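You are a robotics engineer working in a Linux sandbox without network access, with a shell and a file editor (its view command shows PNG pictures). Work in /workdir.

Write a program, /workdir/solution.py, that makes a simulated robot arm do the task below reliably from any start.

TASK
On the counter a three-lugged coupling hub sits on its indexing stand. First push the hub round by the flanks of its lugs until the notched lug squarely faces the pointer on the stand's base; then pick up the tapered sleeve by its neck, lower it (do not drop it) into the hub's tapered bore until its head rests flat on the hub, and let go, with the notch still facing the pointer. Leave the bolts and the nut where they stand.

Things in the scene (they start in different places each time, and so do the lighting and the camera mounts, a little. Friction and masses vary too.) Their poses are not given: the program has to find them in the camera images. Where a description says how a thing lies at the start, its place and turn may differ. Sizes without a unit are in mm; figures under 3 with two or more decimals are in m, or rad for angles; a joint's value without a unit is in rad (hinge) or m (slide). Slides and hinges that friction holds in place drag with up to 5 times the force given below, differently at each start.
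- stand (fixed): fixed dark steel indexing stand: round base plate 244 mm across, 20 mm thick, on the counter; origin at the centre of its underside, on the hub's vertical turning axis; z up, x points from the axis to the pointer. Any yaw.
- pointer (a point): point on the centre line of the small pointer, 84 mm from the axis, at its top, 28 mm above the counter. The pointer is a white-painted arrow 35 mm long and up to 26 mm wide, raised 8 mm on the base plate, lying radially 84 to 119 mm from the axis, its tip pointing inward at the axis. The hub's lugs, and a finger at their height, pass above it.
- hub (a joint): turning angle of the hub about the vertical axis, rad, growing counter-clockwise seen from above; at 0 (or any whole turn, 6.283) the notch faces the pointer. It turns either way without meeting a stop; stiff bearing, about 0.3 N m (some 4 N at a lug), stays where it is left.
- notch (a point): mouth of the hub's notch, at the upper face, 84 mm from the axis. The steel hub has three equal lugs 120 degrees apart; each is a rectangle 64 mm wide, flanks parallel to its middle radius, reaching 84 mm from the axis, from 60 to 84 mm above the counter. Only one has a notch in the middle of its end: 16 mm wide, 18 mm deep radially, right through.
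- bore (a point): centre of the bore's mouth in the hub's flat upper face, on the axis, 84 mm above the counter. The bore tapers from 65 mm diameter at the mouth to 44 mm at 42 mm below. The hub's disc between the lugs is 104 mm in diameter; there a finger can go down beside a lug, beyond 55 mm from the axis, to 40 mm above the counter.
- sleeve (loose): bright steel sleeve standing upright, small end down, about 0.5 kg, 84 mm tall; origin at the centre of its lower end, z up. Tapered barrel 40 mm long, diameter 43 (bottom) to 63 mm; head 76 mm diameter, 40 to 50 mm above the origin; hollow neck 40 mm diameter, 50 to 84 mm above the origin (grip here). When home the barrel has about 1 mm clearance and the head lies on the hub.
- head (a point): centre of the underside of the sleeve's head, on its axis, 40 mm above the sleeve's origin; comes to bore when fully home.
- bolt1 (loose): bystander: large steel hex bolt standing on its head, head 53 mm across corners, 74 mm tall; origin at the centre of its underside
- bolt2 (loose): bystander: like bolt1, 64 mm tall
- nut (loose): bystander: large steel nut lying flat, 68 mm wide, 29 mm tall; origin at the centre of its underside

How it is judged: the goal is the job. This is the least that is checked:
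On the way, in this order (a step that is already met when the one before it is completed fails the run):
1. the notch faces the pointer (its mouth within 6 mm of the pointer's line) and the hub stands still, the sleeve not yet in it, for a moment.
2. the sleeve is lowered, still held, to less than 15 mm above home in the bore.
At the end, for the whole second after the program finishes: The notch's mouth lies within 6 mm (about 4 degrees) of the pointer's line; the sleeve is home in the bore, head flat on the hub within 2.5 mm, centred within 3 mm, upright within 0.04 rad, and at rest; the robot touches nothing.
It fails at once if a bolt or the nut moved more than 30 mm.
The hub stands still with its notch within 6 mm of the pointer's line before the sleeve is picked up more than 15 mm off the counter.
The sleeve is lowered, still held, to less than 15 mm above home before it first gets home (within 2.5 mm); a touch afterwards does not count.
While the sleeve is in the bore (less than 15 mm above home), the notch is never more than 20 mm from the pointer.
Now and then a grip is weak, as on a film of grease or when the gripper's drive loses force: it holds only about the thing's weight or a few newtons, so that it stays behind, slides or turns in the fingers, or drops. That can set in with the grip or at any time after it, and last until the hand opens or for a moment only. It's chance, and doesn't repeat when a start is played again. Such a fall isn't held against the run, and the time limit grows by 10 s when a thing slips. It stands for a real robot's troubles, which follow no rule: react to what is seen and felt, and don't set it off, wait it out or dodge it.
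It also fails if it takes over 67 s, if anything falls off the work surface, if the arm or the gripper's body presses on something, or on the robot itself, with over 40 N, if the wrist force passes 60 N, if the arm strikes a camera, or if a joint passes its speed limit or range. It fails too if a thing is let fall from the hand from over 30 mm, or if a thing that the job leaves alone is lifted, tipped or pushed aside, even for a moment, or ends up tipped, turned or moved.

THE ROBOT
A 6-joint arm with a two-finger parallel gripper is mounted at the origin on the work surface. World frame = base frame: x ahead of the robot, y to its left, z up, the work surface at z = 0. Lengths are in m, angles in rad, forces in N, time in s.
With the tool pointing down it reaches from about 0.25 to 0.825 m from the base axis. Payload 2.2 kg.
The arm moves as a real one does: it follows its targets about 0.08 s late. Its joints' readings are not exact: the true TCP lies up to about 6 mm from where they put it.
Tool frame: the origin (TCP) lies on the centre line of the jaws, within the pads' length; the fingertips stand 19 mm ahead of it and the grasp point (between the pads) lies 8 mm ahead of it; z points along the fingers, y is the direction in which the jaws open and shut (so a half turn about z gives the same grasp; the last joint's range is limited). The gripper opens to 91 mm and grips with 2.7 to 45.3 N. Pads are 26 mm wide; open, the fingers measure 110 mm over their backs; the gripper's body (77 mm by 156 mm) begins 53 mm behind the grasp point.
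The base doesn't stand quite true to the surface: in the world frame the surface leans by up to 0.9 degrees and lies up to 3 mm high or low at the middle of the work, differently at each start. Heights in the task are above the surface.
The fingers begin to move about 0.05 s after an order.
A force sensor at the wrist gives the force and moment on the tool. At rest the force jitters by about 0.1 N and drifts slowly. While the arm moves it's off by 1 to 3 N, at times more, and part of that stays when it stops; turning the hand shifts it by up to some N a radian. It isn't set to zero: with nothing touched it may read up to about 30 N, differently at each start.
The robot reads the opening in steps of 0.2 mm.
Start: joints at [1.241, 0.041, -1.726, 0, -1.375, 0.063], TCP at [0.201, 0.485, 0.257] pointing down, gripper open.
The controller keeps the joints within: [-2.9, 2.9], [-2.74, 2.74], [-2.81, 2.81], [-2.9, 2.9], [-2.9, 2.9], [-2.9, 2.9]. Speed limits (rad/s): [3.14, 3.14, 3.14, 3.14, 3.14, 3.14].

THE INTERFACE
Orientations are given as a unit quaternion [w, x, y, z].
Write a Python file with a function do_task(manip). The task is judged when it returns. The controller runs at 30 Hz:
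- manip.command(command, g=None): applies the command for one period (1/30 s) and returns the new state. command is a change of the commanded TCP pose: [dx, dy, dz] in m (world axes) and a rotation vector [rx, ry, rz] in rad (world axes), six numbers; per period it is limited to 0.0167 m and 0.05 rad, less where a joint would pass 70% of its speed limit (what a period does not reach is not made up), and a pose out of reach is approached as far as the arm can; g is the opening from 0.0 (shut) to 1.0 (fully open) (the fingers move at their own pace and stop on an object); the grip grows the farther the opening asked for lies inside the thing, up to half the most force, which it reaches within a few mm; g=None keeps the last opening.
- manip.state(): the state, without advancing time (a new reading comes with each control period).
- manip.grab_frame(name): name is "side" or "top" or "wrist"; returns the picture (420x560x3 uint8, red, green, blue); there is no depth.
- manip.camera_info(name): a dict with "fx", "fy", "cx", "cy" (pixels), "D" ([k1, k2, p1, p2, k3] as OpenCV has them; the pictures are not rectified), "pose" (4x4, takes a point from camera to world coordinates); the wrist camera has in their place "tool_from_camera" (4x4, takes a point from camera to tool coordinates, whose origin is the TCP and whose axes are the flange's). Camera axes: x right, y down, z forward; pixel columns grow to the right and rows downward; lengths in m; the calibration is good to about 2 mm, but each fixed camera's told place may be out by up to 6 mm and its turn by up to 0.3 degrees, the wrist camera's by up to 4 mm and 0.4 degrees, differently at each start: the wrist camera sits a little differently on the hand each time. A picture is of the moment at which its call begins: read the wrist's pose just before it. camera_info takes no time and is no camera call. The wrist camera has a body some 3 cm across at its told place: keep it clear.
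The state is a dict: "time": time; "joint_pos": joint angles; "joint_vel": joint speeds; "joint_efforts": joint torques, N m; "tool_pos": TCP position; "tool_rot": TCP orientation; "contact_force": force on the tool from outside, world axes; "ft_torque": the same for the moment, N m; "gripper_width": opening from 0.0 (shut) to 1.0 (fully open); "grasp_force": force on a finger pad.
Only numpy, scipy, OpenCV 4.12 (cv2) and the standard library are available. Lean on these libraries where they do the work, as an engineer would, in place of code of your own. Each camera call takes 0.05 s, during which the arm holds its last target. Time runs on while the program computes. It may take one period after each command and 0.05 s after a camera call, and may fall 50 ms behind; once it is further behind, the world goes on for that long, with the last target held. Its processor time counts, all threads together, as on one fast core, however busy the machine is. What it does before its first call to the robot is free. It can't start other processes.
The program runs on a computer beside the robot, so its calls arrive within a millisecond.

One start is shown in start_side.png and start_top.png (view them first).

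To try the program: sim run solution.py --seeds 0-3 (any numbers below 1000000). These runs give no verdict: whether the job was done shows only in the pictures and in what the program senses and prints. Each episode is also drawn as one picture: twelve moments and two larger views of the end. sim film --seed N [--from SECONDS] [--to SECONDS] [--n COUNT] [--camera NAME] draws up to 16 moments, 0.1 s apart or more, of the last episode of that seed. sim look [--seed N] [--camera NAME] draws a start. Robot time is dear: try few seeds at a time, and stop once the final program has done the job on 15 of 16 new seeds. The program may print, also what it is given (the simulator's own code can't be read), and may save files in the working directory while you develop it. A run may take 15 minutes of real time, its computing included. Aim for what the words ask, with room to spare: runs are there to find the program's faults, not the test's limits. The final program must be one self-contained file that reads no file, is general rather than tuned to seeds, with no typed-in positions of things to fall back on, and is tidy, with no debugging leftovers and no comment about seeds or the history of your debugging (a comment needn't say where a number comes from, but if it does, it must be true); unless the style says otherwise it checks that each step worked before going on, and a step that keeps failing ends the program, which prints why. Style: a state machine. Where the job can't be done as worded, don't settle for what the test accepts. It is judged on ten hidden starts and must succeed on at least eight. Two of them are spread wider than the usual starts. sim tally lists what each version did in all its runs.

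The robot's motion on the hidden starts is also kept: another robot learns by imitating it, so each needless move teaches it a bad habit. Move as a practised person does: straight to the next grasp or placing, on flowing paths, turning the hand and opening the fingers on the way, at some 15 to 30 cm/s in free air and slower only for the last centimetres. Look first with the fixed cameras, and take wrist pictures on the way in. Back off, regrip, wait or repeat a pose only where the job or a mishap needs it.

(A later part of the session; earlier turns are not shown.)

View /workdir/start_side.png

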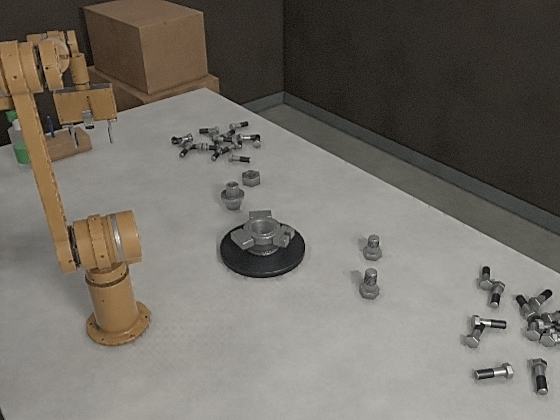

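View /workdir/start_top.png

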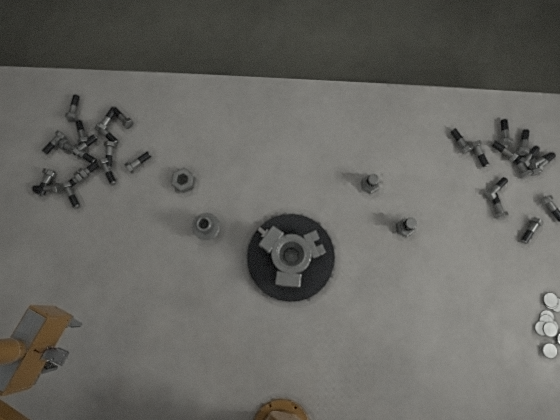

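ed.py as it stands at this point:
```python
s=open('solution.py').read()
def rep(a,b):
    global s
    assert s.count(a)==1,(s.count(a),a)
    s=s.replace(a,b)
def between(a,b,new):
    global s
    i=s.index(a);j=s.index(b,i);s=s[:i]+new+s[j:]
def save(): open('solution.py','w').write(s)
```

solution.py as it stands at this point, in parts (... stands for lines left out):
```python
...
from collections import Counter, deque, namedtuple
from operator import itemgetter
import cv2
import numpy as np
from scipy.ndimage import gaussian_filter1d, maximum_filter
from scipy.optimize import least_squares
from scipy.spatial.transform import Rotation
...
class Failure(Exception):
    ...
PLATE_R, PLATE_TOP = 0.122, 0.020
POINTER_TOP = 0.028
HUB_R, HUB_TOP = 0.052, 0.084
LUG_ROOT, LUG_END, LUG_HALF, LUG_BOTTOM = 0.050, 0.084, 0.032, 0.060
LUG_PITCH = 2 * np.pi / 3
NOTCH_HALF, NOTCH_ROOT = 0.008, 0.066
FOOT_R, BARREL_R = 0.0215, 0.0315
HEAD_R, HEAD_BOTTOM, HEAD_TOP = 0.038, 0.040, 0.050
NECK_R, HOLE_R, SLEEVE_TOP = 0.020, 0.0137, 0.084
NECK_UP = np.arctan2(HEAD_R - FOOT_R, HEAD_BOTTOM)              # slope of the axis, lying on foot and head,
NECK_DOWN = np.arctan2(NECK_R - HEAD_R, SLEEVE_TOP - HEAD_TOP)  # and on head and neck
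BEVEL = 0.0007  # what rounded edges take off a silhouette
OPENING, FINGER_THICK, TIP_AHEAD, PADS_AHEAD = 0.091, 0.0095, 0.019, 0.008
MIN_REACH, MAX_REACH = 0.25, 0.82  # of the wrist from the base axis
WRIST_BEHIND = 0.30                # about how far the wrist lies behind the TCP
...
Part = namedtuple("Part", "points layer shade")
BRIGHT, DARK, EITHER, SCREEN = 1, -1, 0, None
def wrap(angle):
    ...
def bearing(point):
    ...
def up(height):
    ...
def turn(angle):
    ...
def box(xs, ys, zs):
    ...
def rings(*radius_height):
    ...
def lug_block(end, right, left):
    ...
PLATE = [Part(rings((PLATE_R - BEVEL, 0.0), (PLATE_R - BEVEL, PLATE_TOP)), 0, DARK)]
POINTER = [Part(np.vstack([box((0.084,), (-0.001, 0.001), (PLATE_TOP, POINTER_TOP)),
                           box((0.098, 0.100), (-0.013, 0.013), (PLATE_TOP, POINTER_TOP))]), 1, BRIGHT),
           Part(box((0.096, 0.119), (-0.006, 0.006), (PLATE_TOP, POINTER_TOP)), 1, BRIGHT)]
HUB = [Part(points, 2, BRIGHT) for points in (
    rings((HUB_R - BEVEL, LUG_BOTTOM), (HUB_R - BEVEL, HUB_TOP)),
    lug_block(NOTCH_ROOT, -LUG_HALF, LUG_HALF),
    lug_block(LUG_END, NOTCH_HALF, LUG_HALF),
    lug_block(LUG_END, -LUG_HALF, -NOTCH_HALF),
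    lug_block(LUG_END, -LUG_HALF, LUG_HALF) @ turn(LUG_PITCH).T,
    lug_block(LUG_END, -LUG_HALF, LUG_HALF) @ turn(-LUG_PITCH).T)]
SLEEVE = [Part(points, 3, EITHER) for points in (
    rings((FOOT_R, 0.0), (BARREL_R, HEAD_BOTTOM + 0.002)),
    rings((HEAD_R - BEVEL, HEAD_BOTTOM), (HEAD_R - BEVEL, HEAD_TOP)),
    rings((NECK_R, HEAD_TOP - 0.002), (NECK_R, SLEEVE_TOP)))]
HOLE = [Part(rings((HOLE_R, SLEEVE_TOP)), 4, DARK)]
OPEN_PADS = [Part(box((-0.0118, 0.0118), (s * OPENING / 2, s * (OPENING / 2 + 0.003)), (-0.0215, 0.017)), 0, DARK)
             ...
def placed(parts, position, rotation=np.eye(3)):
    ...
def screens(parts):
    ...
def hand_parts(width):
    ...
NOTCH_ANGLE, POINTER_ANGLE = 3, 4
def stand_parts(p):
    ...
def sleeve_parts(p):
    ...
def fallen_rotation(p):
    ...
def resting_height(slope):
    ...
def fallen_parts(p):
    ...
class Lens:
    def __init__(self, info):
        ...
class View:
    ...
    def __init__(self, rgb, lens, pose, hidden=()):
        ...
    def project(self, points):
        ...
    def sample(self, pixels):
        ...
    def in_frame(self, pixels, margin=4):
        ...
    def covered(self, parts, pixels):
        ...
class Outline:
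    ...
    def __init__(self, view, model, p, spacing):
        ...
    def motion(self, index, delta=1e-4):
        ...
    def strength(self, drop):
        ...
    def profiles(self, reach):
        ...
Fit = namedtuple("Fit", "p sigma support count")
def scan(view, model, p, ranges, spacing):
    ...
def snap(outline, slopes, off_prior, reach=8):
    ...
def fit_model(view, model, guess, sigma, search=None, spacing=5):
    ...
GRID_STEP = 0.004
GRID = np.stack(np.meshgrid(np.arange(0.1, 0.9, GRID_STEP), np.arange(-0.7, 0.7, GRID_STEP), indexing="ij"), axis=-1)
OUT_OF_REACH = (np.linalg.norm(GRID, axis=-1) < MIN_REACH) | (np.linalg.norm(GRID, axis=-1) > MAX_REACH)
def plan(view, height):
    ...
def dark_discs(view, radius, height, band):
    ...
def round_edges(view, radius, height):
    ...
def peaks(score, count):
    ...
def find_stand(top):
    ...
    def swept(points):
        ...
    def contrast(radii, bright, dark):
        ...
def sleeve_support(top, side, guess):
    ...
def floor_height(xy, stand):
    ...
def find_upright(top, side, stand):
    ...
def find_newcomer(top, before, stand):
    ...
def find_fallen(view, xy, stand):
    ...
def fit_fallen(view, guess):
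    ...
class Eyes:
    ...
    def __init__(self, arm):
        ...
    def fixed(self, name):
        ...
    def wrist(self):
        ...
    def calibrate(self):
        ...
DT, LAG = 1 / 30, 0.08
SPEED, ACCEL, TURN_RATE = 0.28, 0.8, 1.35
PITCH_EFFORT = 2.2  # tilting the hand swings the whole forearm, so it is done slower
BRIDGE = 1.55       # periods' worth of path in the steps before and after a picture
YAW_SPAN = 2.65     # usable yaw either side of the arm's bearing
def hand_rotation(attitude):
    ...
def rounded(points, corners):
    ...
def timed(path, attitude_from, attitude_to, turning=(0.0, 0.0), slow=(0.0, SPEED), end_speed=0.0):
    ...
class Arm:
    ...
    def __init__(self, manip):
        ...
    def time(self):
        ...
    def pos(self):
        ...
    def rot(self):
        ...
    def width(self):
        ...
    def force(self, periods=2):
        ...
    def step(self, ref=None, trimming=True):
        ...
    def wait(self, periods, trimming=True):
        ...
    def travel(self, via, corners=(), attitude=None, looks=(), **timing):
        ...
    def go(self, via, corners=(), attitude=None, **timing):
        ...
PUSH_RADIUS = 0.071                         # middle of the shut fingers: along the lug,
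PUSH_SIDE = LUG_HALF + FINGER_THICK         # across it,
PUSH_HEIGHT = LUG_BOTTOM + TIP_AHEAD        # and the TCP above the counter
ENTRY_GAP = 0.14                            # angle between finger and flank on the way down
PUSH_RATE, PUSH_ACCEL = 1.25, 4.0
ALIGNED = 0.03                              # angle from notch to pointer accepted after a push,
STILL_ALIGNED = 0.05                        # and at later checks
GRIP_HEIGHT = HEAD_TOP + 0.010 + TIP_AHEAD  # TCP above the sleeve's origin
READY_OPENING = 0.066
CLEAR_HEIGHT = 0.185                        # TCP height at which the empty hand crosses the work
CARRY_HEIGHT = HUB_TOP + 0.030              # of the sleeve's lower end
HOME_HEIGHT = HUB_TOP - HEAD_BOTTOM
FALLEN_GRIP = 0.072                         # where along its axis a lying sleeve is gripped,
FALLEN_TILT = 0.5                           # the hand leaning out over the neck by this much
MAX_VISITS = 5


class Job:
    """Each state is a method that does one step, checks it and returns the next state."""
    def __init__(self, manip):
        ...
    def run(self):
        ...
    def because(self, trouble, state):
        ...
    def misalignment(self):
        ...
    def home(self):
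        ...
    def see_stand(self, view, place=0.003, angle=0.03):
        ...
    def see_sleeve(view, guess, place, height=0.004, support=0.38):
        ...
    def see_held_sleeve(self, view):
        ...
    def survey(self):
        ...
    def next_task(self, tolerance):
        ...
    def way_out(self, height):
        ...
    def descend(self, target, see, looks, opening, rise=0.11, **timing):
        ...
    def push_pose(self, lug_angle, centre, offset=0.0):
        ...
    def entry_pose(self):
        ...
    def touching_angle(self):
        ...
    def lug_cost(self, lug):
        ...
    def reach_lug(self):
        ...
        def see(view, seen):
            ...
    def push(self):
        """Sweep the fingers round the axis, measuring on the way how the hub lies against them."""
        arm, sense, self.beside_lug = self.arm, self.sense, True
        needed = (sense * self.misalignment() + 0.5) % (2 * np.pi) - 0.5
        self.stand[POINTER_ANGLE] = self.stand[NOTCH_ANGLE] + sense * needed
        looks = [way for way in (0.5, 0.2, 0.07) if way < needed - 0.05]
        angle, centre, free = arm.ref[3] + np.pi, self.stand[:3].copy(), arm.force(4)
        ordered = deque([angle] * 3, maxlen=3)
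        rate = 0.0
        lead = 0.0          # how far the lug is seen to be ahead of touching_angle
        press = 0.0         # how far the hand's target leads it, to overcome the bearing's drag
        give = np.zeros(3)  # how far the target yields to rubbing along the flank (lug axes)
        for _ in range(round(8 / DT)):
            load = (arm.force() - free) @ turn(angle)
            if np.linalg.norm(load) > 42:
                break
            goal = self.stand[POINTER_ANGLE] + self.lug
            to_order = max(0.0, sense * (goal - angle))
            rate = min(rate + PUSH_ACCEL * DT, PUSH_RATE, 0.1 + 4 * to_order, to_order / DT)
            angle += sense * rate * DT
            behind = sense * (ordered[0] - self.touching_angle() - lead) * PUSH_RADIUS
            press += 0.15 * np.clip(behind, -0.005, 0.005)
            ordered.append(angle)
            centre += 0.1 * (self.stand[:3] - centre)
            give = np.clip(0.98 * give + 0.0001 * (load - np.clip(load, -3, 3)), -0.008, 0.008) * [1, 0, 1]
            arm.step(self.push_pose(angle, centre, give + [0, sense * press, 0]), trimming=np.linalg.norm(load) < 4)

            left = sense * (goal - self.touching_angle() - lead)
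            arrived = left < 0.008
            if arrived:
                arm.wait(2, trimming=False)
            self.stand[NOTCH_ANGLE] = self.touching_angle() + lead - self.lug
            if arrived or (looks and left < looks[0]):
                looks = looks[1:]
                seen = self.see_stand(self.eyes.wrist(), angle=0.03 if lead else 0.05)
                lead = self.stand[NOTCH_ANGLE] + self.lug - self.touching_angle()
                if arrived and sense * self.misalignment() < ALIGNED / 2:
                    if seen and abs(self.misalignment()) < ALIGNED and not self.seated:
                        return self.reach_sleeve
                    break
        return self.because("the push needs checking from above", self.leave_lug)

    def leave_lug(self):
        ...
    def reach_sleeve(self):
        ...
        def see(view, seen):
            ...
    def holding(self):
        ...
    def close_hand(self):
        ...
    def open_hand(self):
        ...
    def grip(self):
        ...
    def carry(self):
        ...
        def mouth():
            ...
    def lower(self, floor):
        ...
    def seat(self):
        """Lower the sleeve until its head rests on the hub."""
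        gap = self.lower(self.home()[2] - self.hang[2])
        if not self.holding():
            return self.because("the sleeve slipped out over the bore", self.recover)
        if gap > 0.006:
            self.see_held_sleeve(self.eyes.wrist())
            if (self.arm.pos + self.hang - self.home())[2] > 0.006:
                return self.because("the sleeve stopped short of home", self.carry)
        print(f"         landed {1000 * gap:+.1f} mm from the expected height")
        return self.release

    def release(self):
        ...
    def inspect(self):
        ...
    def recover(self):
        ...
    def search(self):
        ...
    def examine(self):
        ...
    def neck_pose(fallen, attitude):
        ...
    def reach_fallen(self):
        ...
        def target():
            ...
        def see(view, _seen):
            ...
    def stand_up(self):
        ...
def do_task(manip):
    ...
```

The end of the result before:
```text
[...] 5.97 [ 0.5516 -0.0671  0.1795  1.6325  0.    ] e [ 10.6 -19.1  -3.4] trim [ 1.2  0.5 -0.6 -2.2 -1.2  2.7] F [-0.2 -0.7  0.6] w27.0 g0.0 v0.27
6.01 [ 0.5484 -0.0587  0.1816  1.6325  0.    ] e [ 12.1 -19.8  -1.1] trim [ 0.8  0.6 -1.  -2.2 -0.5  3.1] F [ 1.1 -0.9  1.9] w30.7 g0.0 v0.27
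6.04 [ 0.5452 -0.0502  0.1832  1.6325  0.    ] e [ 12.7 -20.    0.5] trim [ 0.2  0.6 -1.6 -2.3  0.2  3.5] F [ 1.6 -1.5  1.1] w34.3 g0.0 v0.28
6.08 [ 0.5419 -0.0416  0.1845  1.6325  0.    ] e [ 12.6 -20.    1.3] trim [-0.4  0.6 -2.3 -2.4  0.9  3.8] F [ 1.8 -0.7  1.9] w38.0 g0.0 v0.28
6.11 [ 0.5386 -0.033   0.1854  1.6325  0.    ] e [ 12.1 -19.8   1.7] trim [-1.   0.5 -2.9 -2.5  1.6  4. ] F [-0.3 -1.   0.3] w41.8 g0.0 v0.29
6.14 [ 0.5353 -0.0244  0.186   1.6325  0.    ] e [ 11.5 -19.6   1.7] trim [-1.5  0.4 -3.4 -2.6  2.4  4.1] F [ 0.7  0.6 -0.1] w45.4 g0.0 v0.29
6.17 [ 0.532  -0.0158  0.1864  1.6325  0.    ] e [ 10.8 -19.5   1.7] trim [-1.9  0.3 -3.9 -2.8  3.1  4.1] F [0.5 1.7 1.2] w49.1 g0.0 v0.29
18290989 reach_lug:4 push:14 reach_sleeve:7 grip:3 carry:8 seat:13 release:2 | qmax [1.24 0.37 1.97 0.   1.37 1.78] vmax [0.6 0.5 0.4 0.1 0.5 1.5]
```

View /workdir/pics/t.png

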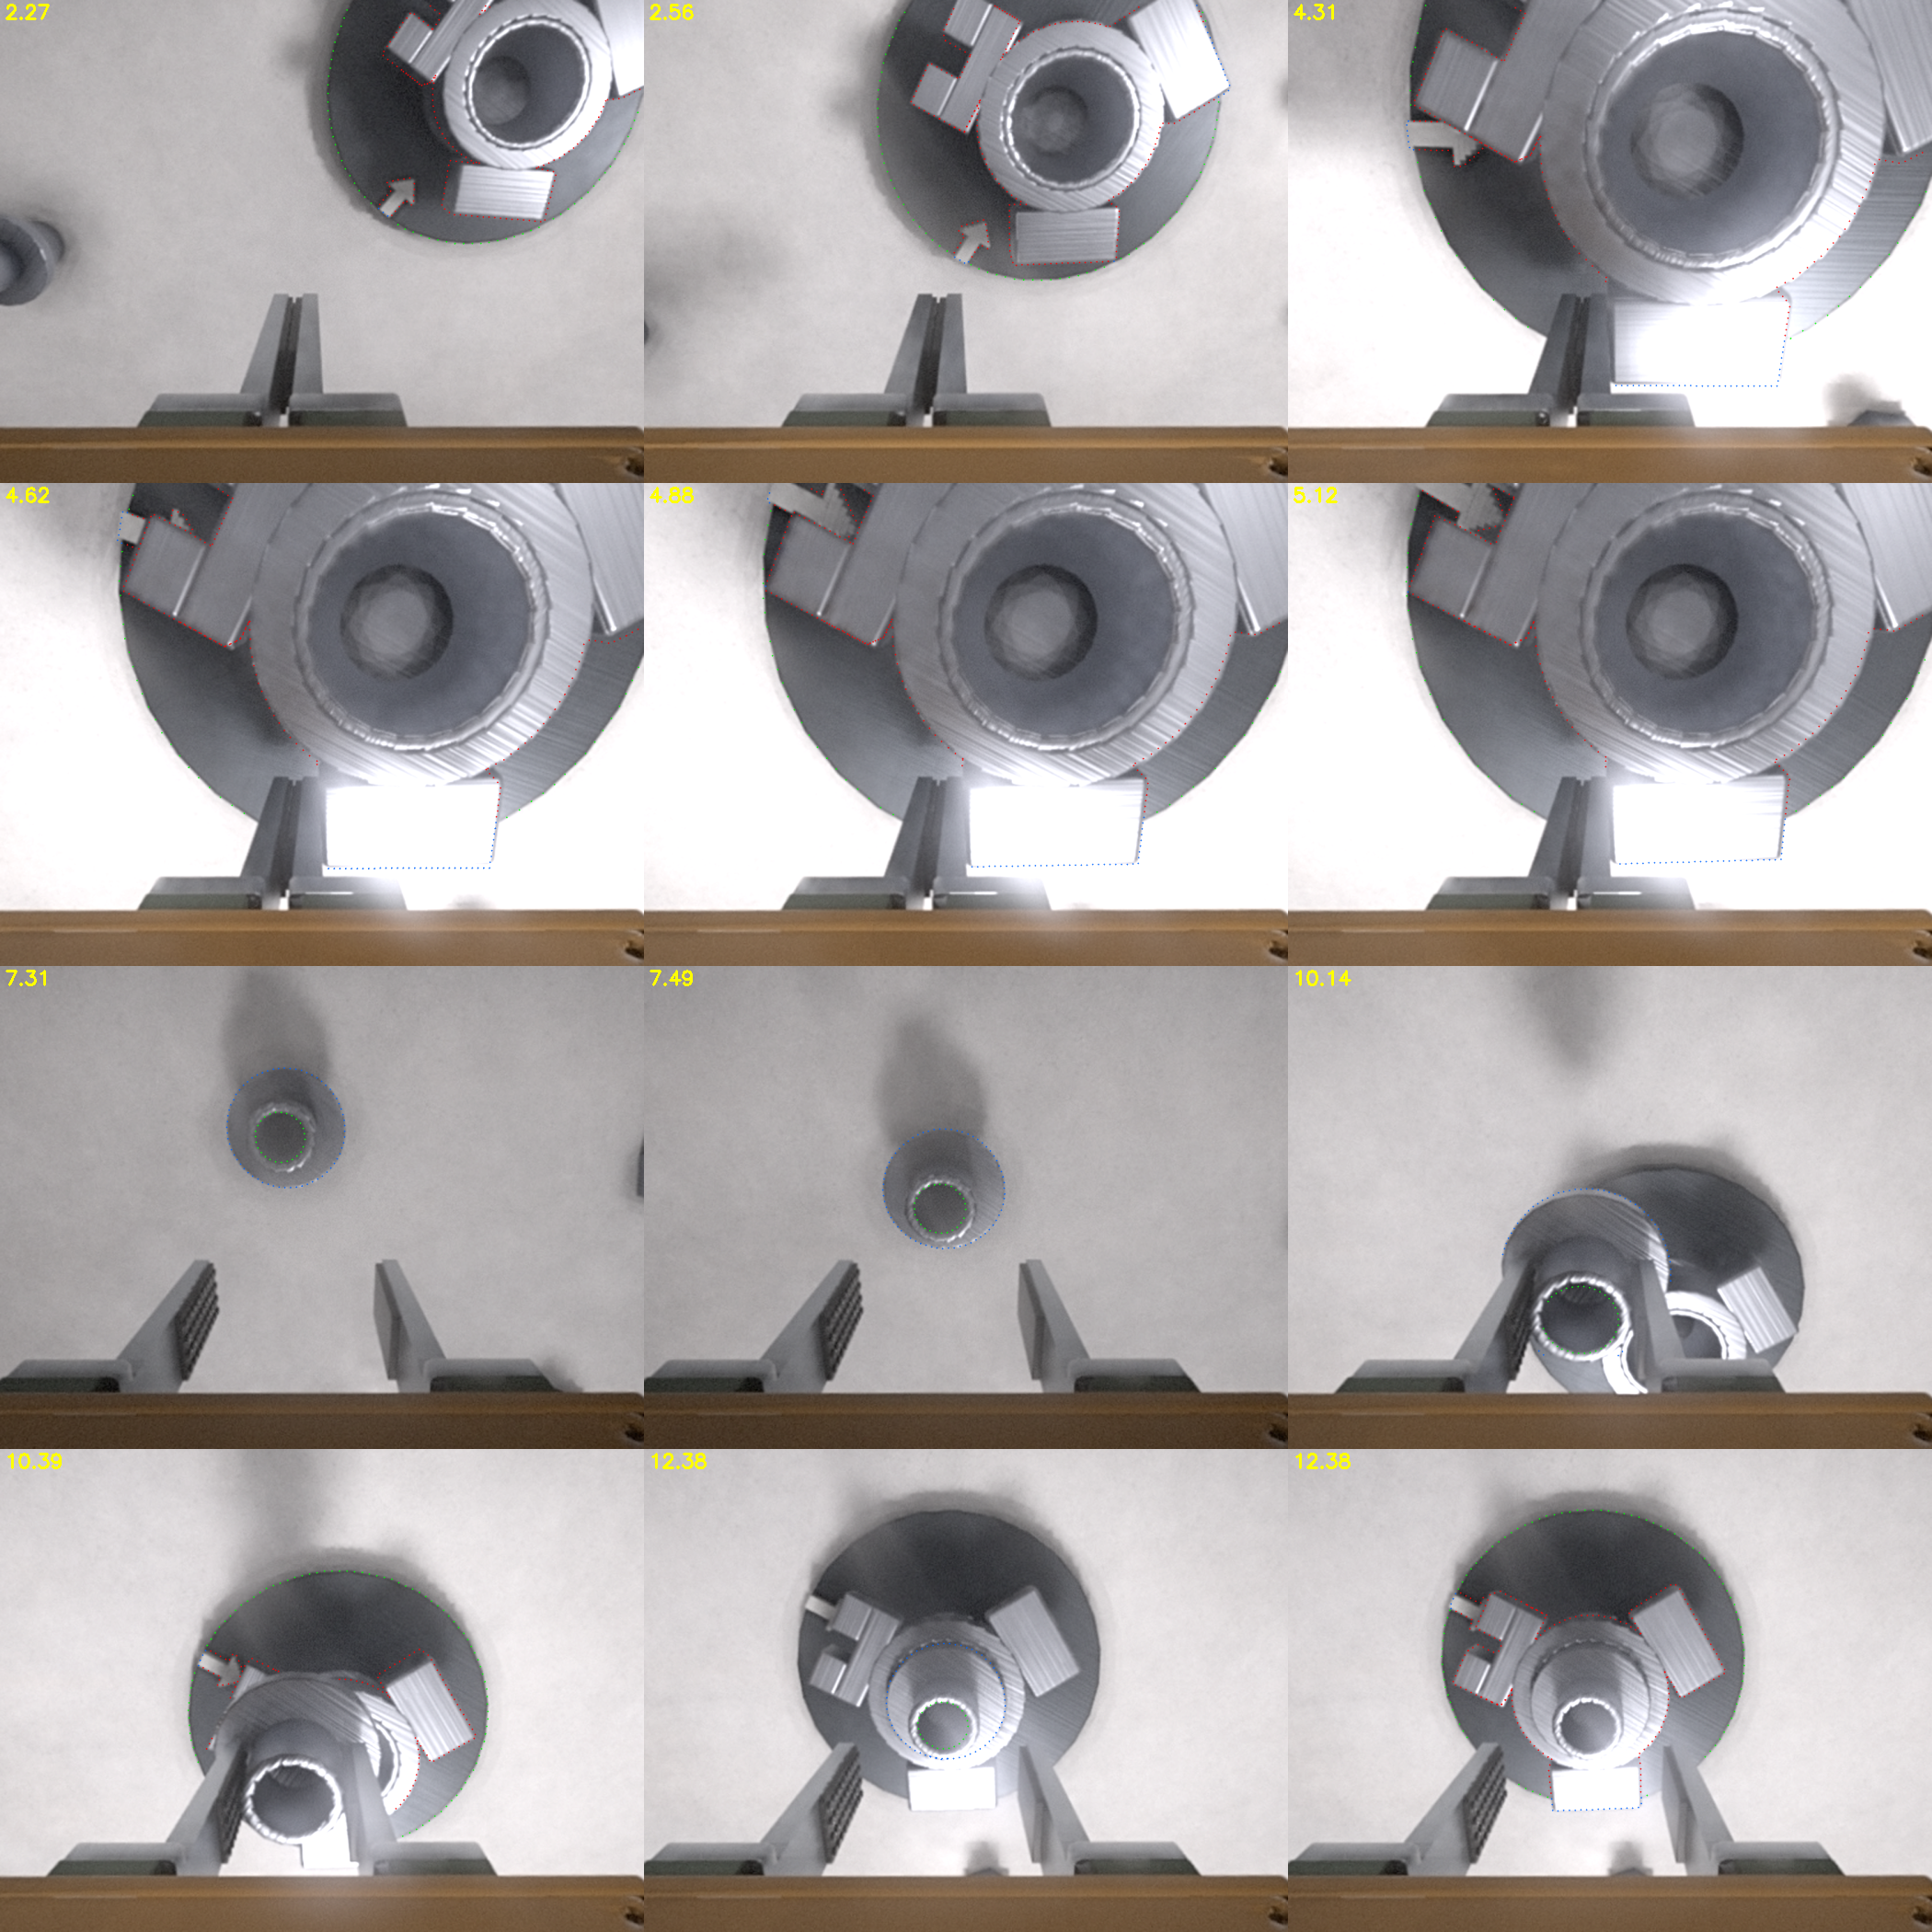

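```bash
cd /workdir && python3 - <<'E'
from ed import *
rep("""            if arrived:
                arm.wait(2, trimming=False)
""","""            if arrived:  # ease off, or the hand would creep on
                arm.step(self.push_pose(angle, centre, give + [0, sense * (press - 0.003), 0]), trimming=False)
                arm.step(trimming=False)
""")
rep("""        if gap > 0.006:
""","""        if gap > LANDED:
""")
rep("self.home())[2] > 0.006:","self.home())[2] > LANDED:")
rep("""FALLEN_GRIP = 0.072 ""","""LANDED = 0.008                              # a stop this far above the expected height may still be home
FALLEN_GRIP = 0.072 """)
save()
E
awk 'length>120' solution.py; sim run solution.py --seeds 301,303 | grep -vE 'printed'
```

```text
seed 301: ran (13.63 s)
  peaks (forces smoothed over 0.04 s; joint_speed as a share of its limit): {'wrist_N': 11.3, 'joint_speed': 0.47}
      0.0 s  survey
      0.0 s  reach_lug
      3.1 s  push
      5.1 s  reach_sleeve
      8.0 s  grip
      8.3 s  carry
     10.8 s  seat
             landed +3.7 mm from the expected height
     11.5 s  release
     12.3 s  inspect
             notch -1.6 mm from the pointer, sleeve seen 1.0 mm off centre
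    done: the notch faces the pointer and the sleeve is home
seed 303: ran (13.77 s)
  peaks (forces smoothed over 0.04 s; joint_speed as a share of its limit): {'wrist_N': 25.32, 'joint_speed': 0.49}
      0.0 s  survey
      0.0 s  reach_lug
      2.9 s  push
      5.1 s  reach_sleeve
      8.1 s  grip
      8.4 s  carry
     10.8 s  seat
             landed -0.7 mm from the expected height
     11.6 s  release
     12.4 s  inspect
             notch -0.9 mm from the pointer, sleeve seen 1.0 mm off centre
    done: the notch faces the pointer and the sleeve is home
seed 301 drawn, picture: /workdir/pics/film_85_301.png
seed 303 drawn, picture: /workdir/pics/film_85_303.png
2 run
```

```bash
cd /workdir && md5sum solution.py; for s in 400-403 404-407; do sim run solution.py --seeds $s | grep -vE ' s  (survey|reach_lug|push|reach_sleeve|grip|carry|seat|release|inspect)$|printed'; done
```

```text
9e95f90039186170d2bbb5b476a44915  solution.py
seed 400: ran (14.43 s)
  peaks (forces smoothed over 0.04 s; joint_speed as a share of its limit): {'wrist_N': 22.29, 'joint_speed': 0.48}
             landed +2.2 mm from the expected height
             notch +0.3 mm from the pointer, sleeve seen 1.6 mm off centre
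    done: the notch faces the pointer and the sleeve is home
seed 401: ran (12.8 s)
  peaks (forces smoothed over 0.04 s; joint_speed as a share of its limit): {'wrist_N': 23.02, 'joint_speed': 0.49}
             landed +1.0 mm from the expected height
             notch -0.1 mm from the pointer, sleeve seen 1.3 mm off centre
    done: the notch faces the pointer and the sleeve is home
seed 402: ran (13.7 s)
  peaks (forces smoothed over 0.04 s; joint_speed as a share of its limit): {'wrist_N': 22.01, 'joint_speed': 0.48}
             landed +3.5 mm from the expected height
             notch -0.8 mm from the pointer, sleeve seen 0.9 mm off centre
    done: the notch faces the pointer and the sleeve is home
seed 403: ran (14.27 s)
  peaks (forces smoothed over 0.04 s; joint_speed as a share of its limit): {'wrist_N': 11.0, 'joint_speed': 0.47}
             landed +0.5 mm from the expected height
             notch -0.2 mm from the pointer, sleeve seen 0.6 mm off centre
    done: the notch faces the pointer and the sleeve is home
seed 400 drawn, picture: /workdir/pics/film_89_400.png
seed 401 drawn, picture: /workdir/pics/film_89_401.png
seed 402 drawn, picture: /workdir/pics/film_89_402.png
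seed 403 drawn, picture: /workdir/pics/film_89_403.png
4 run
seed 404: ran (14.2 s)
  peaks (forces smoothed over 0.04 s; joint_speed as a share of its limit): {'wrist_N': 17.69, 'joint_speed': 0.46}
             landed +0.8 mm from the expected height
             notch +0.1 mm from the pointer, sleeve seen 0.5 mm off centre
    done: the notch faces the pointer and the sleeve is home
seed 405: ran (13.4 s)
  peaks (forces smoothed over 0.04 s; joint_speed as a share of its limit): {'wrist_N': 21.1, 'joint_speed': 0.47}
             landed +1.3 mm from the expected height
             notch -0.9 mm from the pointer, sleeve seen 0.8 mm off centre
    done: the notch faces the pointer and the sleeve is home
seed 406: ran (12.67 s)
  peaks (forces smoothed over 0.04 s; joint_speed as a share of its limit): {'wrist_N': 18.22, 'joint_speed': 0.48}
             landed -0.4 mm from the expected height
             notch -0.1 mm from the pointer, sleeve seen 1.6 mm off centre
    done: the notch faces the pointer and the sleeve is home
seed 407: ran (12.1 s)
  peaks (forces smoothed over 0.04 s; joint_speed as a share of its limit): {'wrist_N': 22.76, 'joint_speed': 0.5}
             landed +1.3 mm from the expected height
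             notch +0.4 mm from the pointer, sleeve seen 1.5 mm off centre
    done: the notch faces the pointer and the sleeve is home
seed 404 drawn, picture: /workdir/pics/film_93_404.png
seed 405 drawn, picture: /workdir/pics/film_93_405.png
seed 406 drawn, picture: /workdir/pics/film_93_406.png
seed 407 drawn, picture: /workdir/pics/film_93_407.png
4 run
```

```bash
cd /workdir && for s in 408-411 412-415; do sim run solution.py --seeds $s | grep -vE ' s  (survey|reach_lug|push|reach_sleeve|grip|carry|seat|release|inspect)$|printed'; done
```

```text
seed 408: ran (14.6 s)
  peaks (forces smoothed over 0.04 s; joint_speed as a share of its limit): {'wrist_N': 18.31, 'joint_speed': 0.48}
             landed +0.1 mm from the expected height
             notch -0.5 mm from the pointer, sleeve seen 1.1 mm off centre
    done: the notch faces the pointer and the sleeve is home
seed 409: ran (13.13 s)
  peaks (forces smoothed over 0.04 s; joint_speed as a share of its limit): {'wrist_N': 10.53, 'joint_speed': 0.48}
             landed +0.7 mm from the expected height
             notch +1.9 mm from the pointer, sleeve seen 1.5 mm off centre
    done: the notch faces the pointer and the sleeve is home
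seed 410: ran (13.0 s)
  peaks (forces smoothed over 0.04 s; joint_speed as a share of its limit): {'wrist_N': 22.91, 'joint_speed': 0.48}
             landed +0.4 mm from the expected height
             notch +0.2 mm from the pointer, sleeve seen 1.0 mm off centre
    done: the notch faces the pointer and the sleeve is home
seed 411: ran (12.23 s)
  peaks (forces smoothed over 0.04 s; joint_speed as a share of its limit): {'wrist_N': 15.5, 'joint_speed': 0.45}
             landed +0.6 mm from the expected height
             notch -1.0 mm from the pointer, sleeve seen 1.4 mm off centre
    done: the notch faces the pointer and the sleeve is home
seed 408 drawn, picture: /workdir/pics/film_97_408.png
seed 409 drawn, picture: /workdir/pics/film_97_409.png
seed 410 drawn, picture: /workdir/pics/film_97_410.png
seed 411 drawn, picture: /workdir/pics/film_97_411.png
4 run
seed 412: ran (14.23 s)
  peaks (forces smoothed over 0.04 s; joint_speed as a share of its limit): {'wrist_N': 14.63, 'joint_speed': 0.47}
             landed +0.8 mm from the expected height
             notch +0.1 mm from the pointer, sleeve seen 1.1 mm off centre
    done: the notch faces the pointer and the sleeve is home
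seed 413: ran (12.0 s)
  peaks (forces smoothed over 0.04 s; joint_speed as a share of its limit): {'wrist_N': 16.36, 'joint_speed': 0.46}
             landed +2.5 mm from the expected height
             notch -0.7 mm from the pointer, sleeve seen 1.2 mm off centre
    done: the notch faces the pointer and the sleeve is home
seed 414: ran (16.07 s)
  peaks (forces smoothed over 0.04 s; joint_speed as a share of its limit): {'wrist_N': 10.05, 'joint_speed': 0.46}
             landed +2.9 mm from the expected height
             notch +1.0 mm from the pointer, sleeve seen 1.0 mm off centre
    done: the notch faces the pointer and the sleeve is home
seed 415: ran (12.87 s)
  peaks (forces smoothed over 0.04 s; joint_speed as a share of its limit): {'wrist_N': 22.25, 'joint_speed': 0.47}
             landed +2.3 mm from the expected height
             notch +0.6 mm from the pointer, sleeve seen 1.6 mm off centre
    done: the notch faces the pointer and the sleeve is home
seed 412 drawn, picture: /workdir/pics/film_101_412.png
seed 413 drawn, picture: /workdir/pics/film_101_413.png
seed 414 drawn, picture: /workdir/pics/film_101_414.png
seed 415 drawn, picture: /workdir/pics/film_101_415.png
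4 run
```

```bash
cd /workdir && python3 - <<'E'
import cv2,glob,numpy as np
ims=[]
for s in range(400,416):
    im=cv2.imread(glob.glob('pics/film_*_%d.png'%s)[0])[675:1075,80:520].copy()
    cv2.putText(im,str(s),(5,50),0,.8,(0,255,255),2);ims.append(im)
cv2.imwrite('pics/ends.png',np.vstack([np.hstack(ims[i:i+4]) for i in range(0,16,4)]))
E
sim tally | tail -8; md5sum solution.py; python3 -m pyflakes solution.py 2>&1 | head; grep -niE 'seed|debug|open\(' solution.py
```

View /workdir/pics/ends.png

View /workdir/pics/film_101_414.png

```text
version 17, solution.py: 5 runs, on seeds 20,100-103; peak wrist force 26 N, highest fall 0 mm, largest shift of a thing to be left alone 0 mm
version 18, devdrop_13.py: 1 runs, on seeds 13; peak wrist force 21 N, highest fall 30 mm, largest shift of a thing to be left alone 0 mm
version 19, devdrop_12.py: 1 runs, on seeds 12; peak wrist force 17 N, highest fall 68 mm, largest shift of a thing to be left alone 0 mm
version 20, solution.py: 8 runs, on seeds 200-207; peak wrist force 42 N, highest fall 0 mm, largest shift of a thing to be left alone 0 mm
version 21, devrun.py: 1 runs, on seeds 201; peak wrist force 47 N, highest fall 0 mm, largest shift of a thing to be left alone 0 mm
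version 22, devrun.py: 2 runs, on seeds 201,301; peak wrist force 24 N, highest fall 0 mm, largest shift of a thing to be left alone 0 mm
version 23, solution.py: 4 runs, on seeds 300-303; peak wrist force 25 N, highest fall 0 mm, largest shift of a thing to be left alone 0 mm
version 24, solution.py as it stands: 18 runs, on seeds 301,303,400-415; peak wrist force 25 N, highest fall 0 mm, largest shift of a thing to be left alone 0 mm
9e95f90039186170d2bbb5b476a44915  solution.py
```

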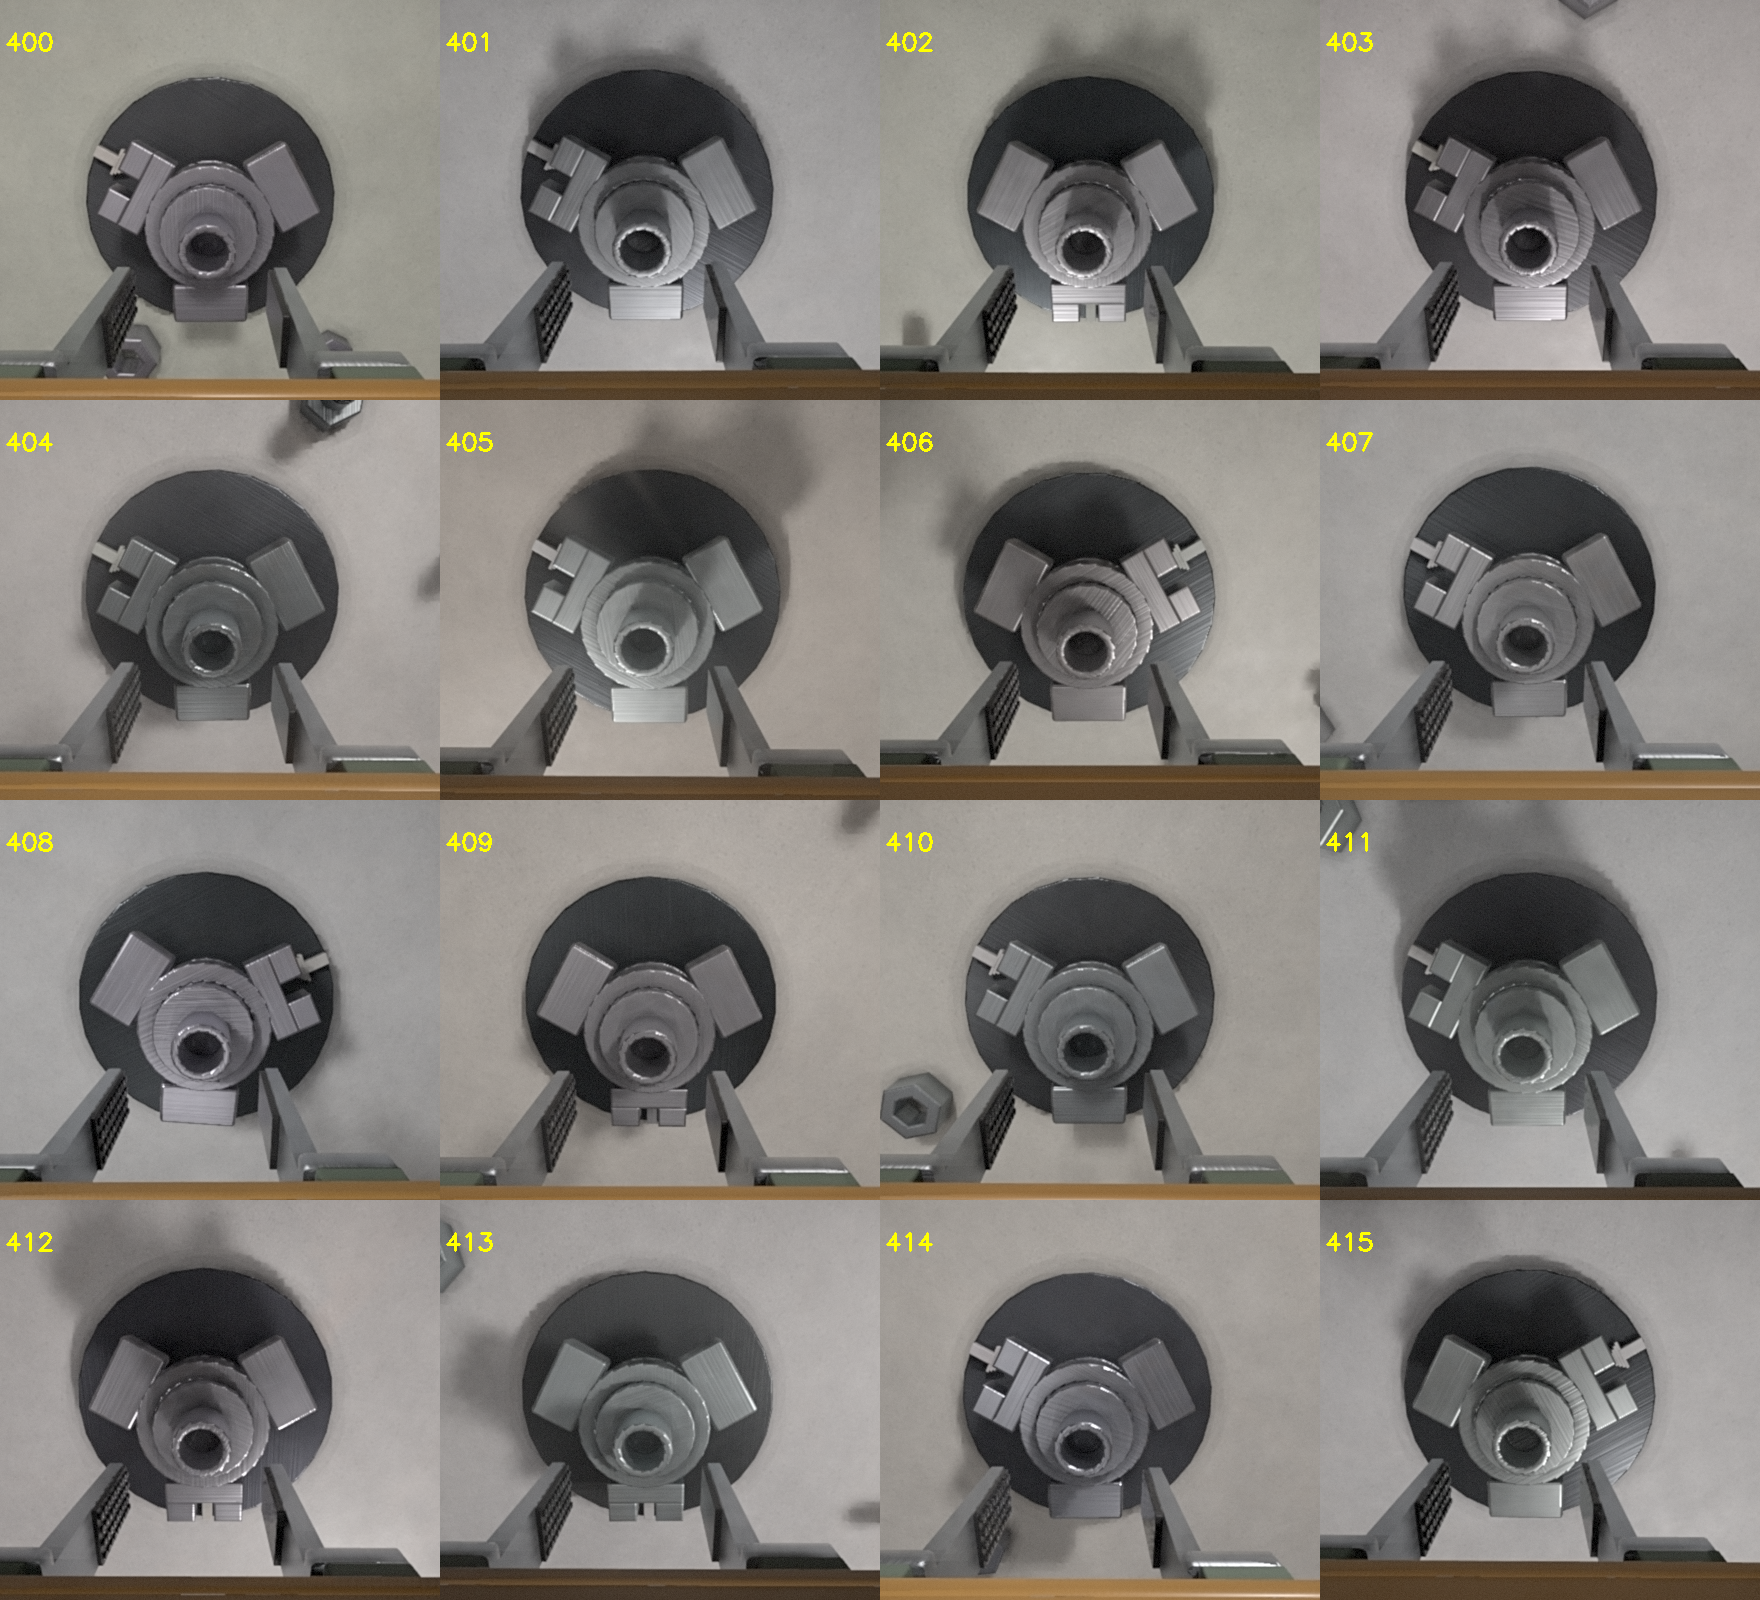

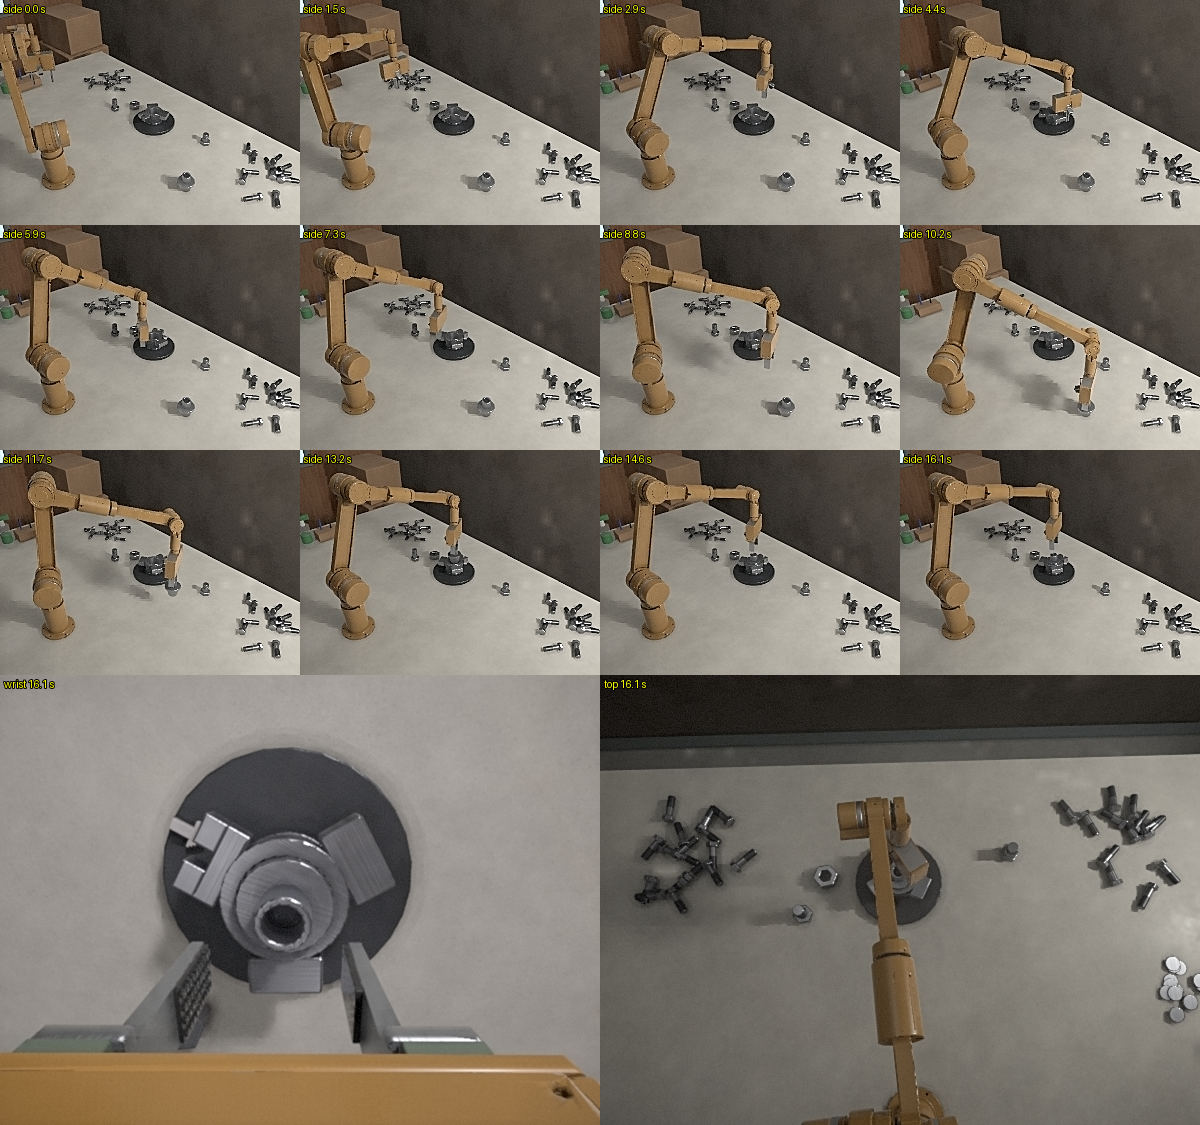

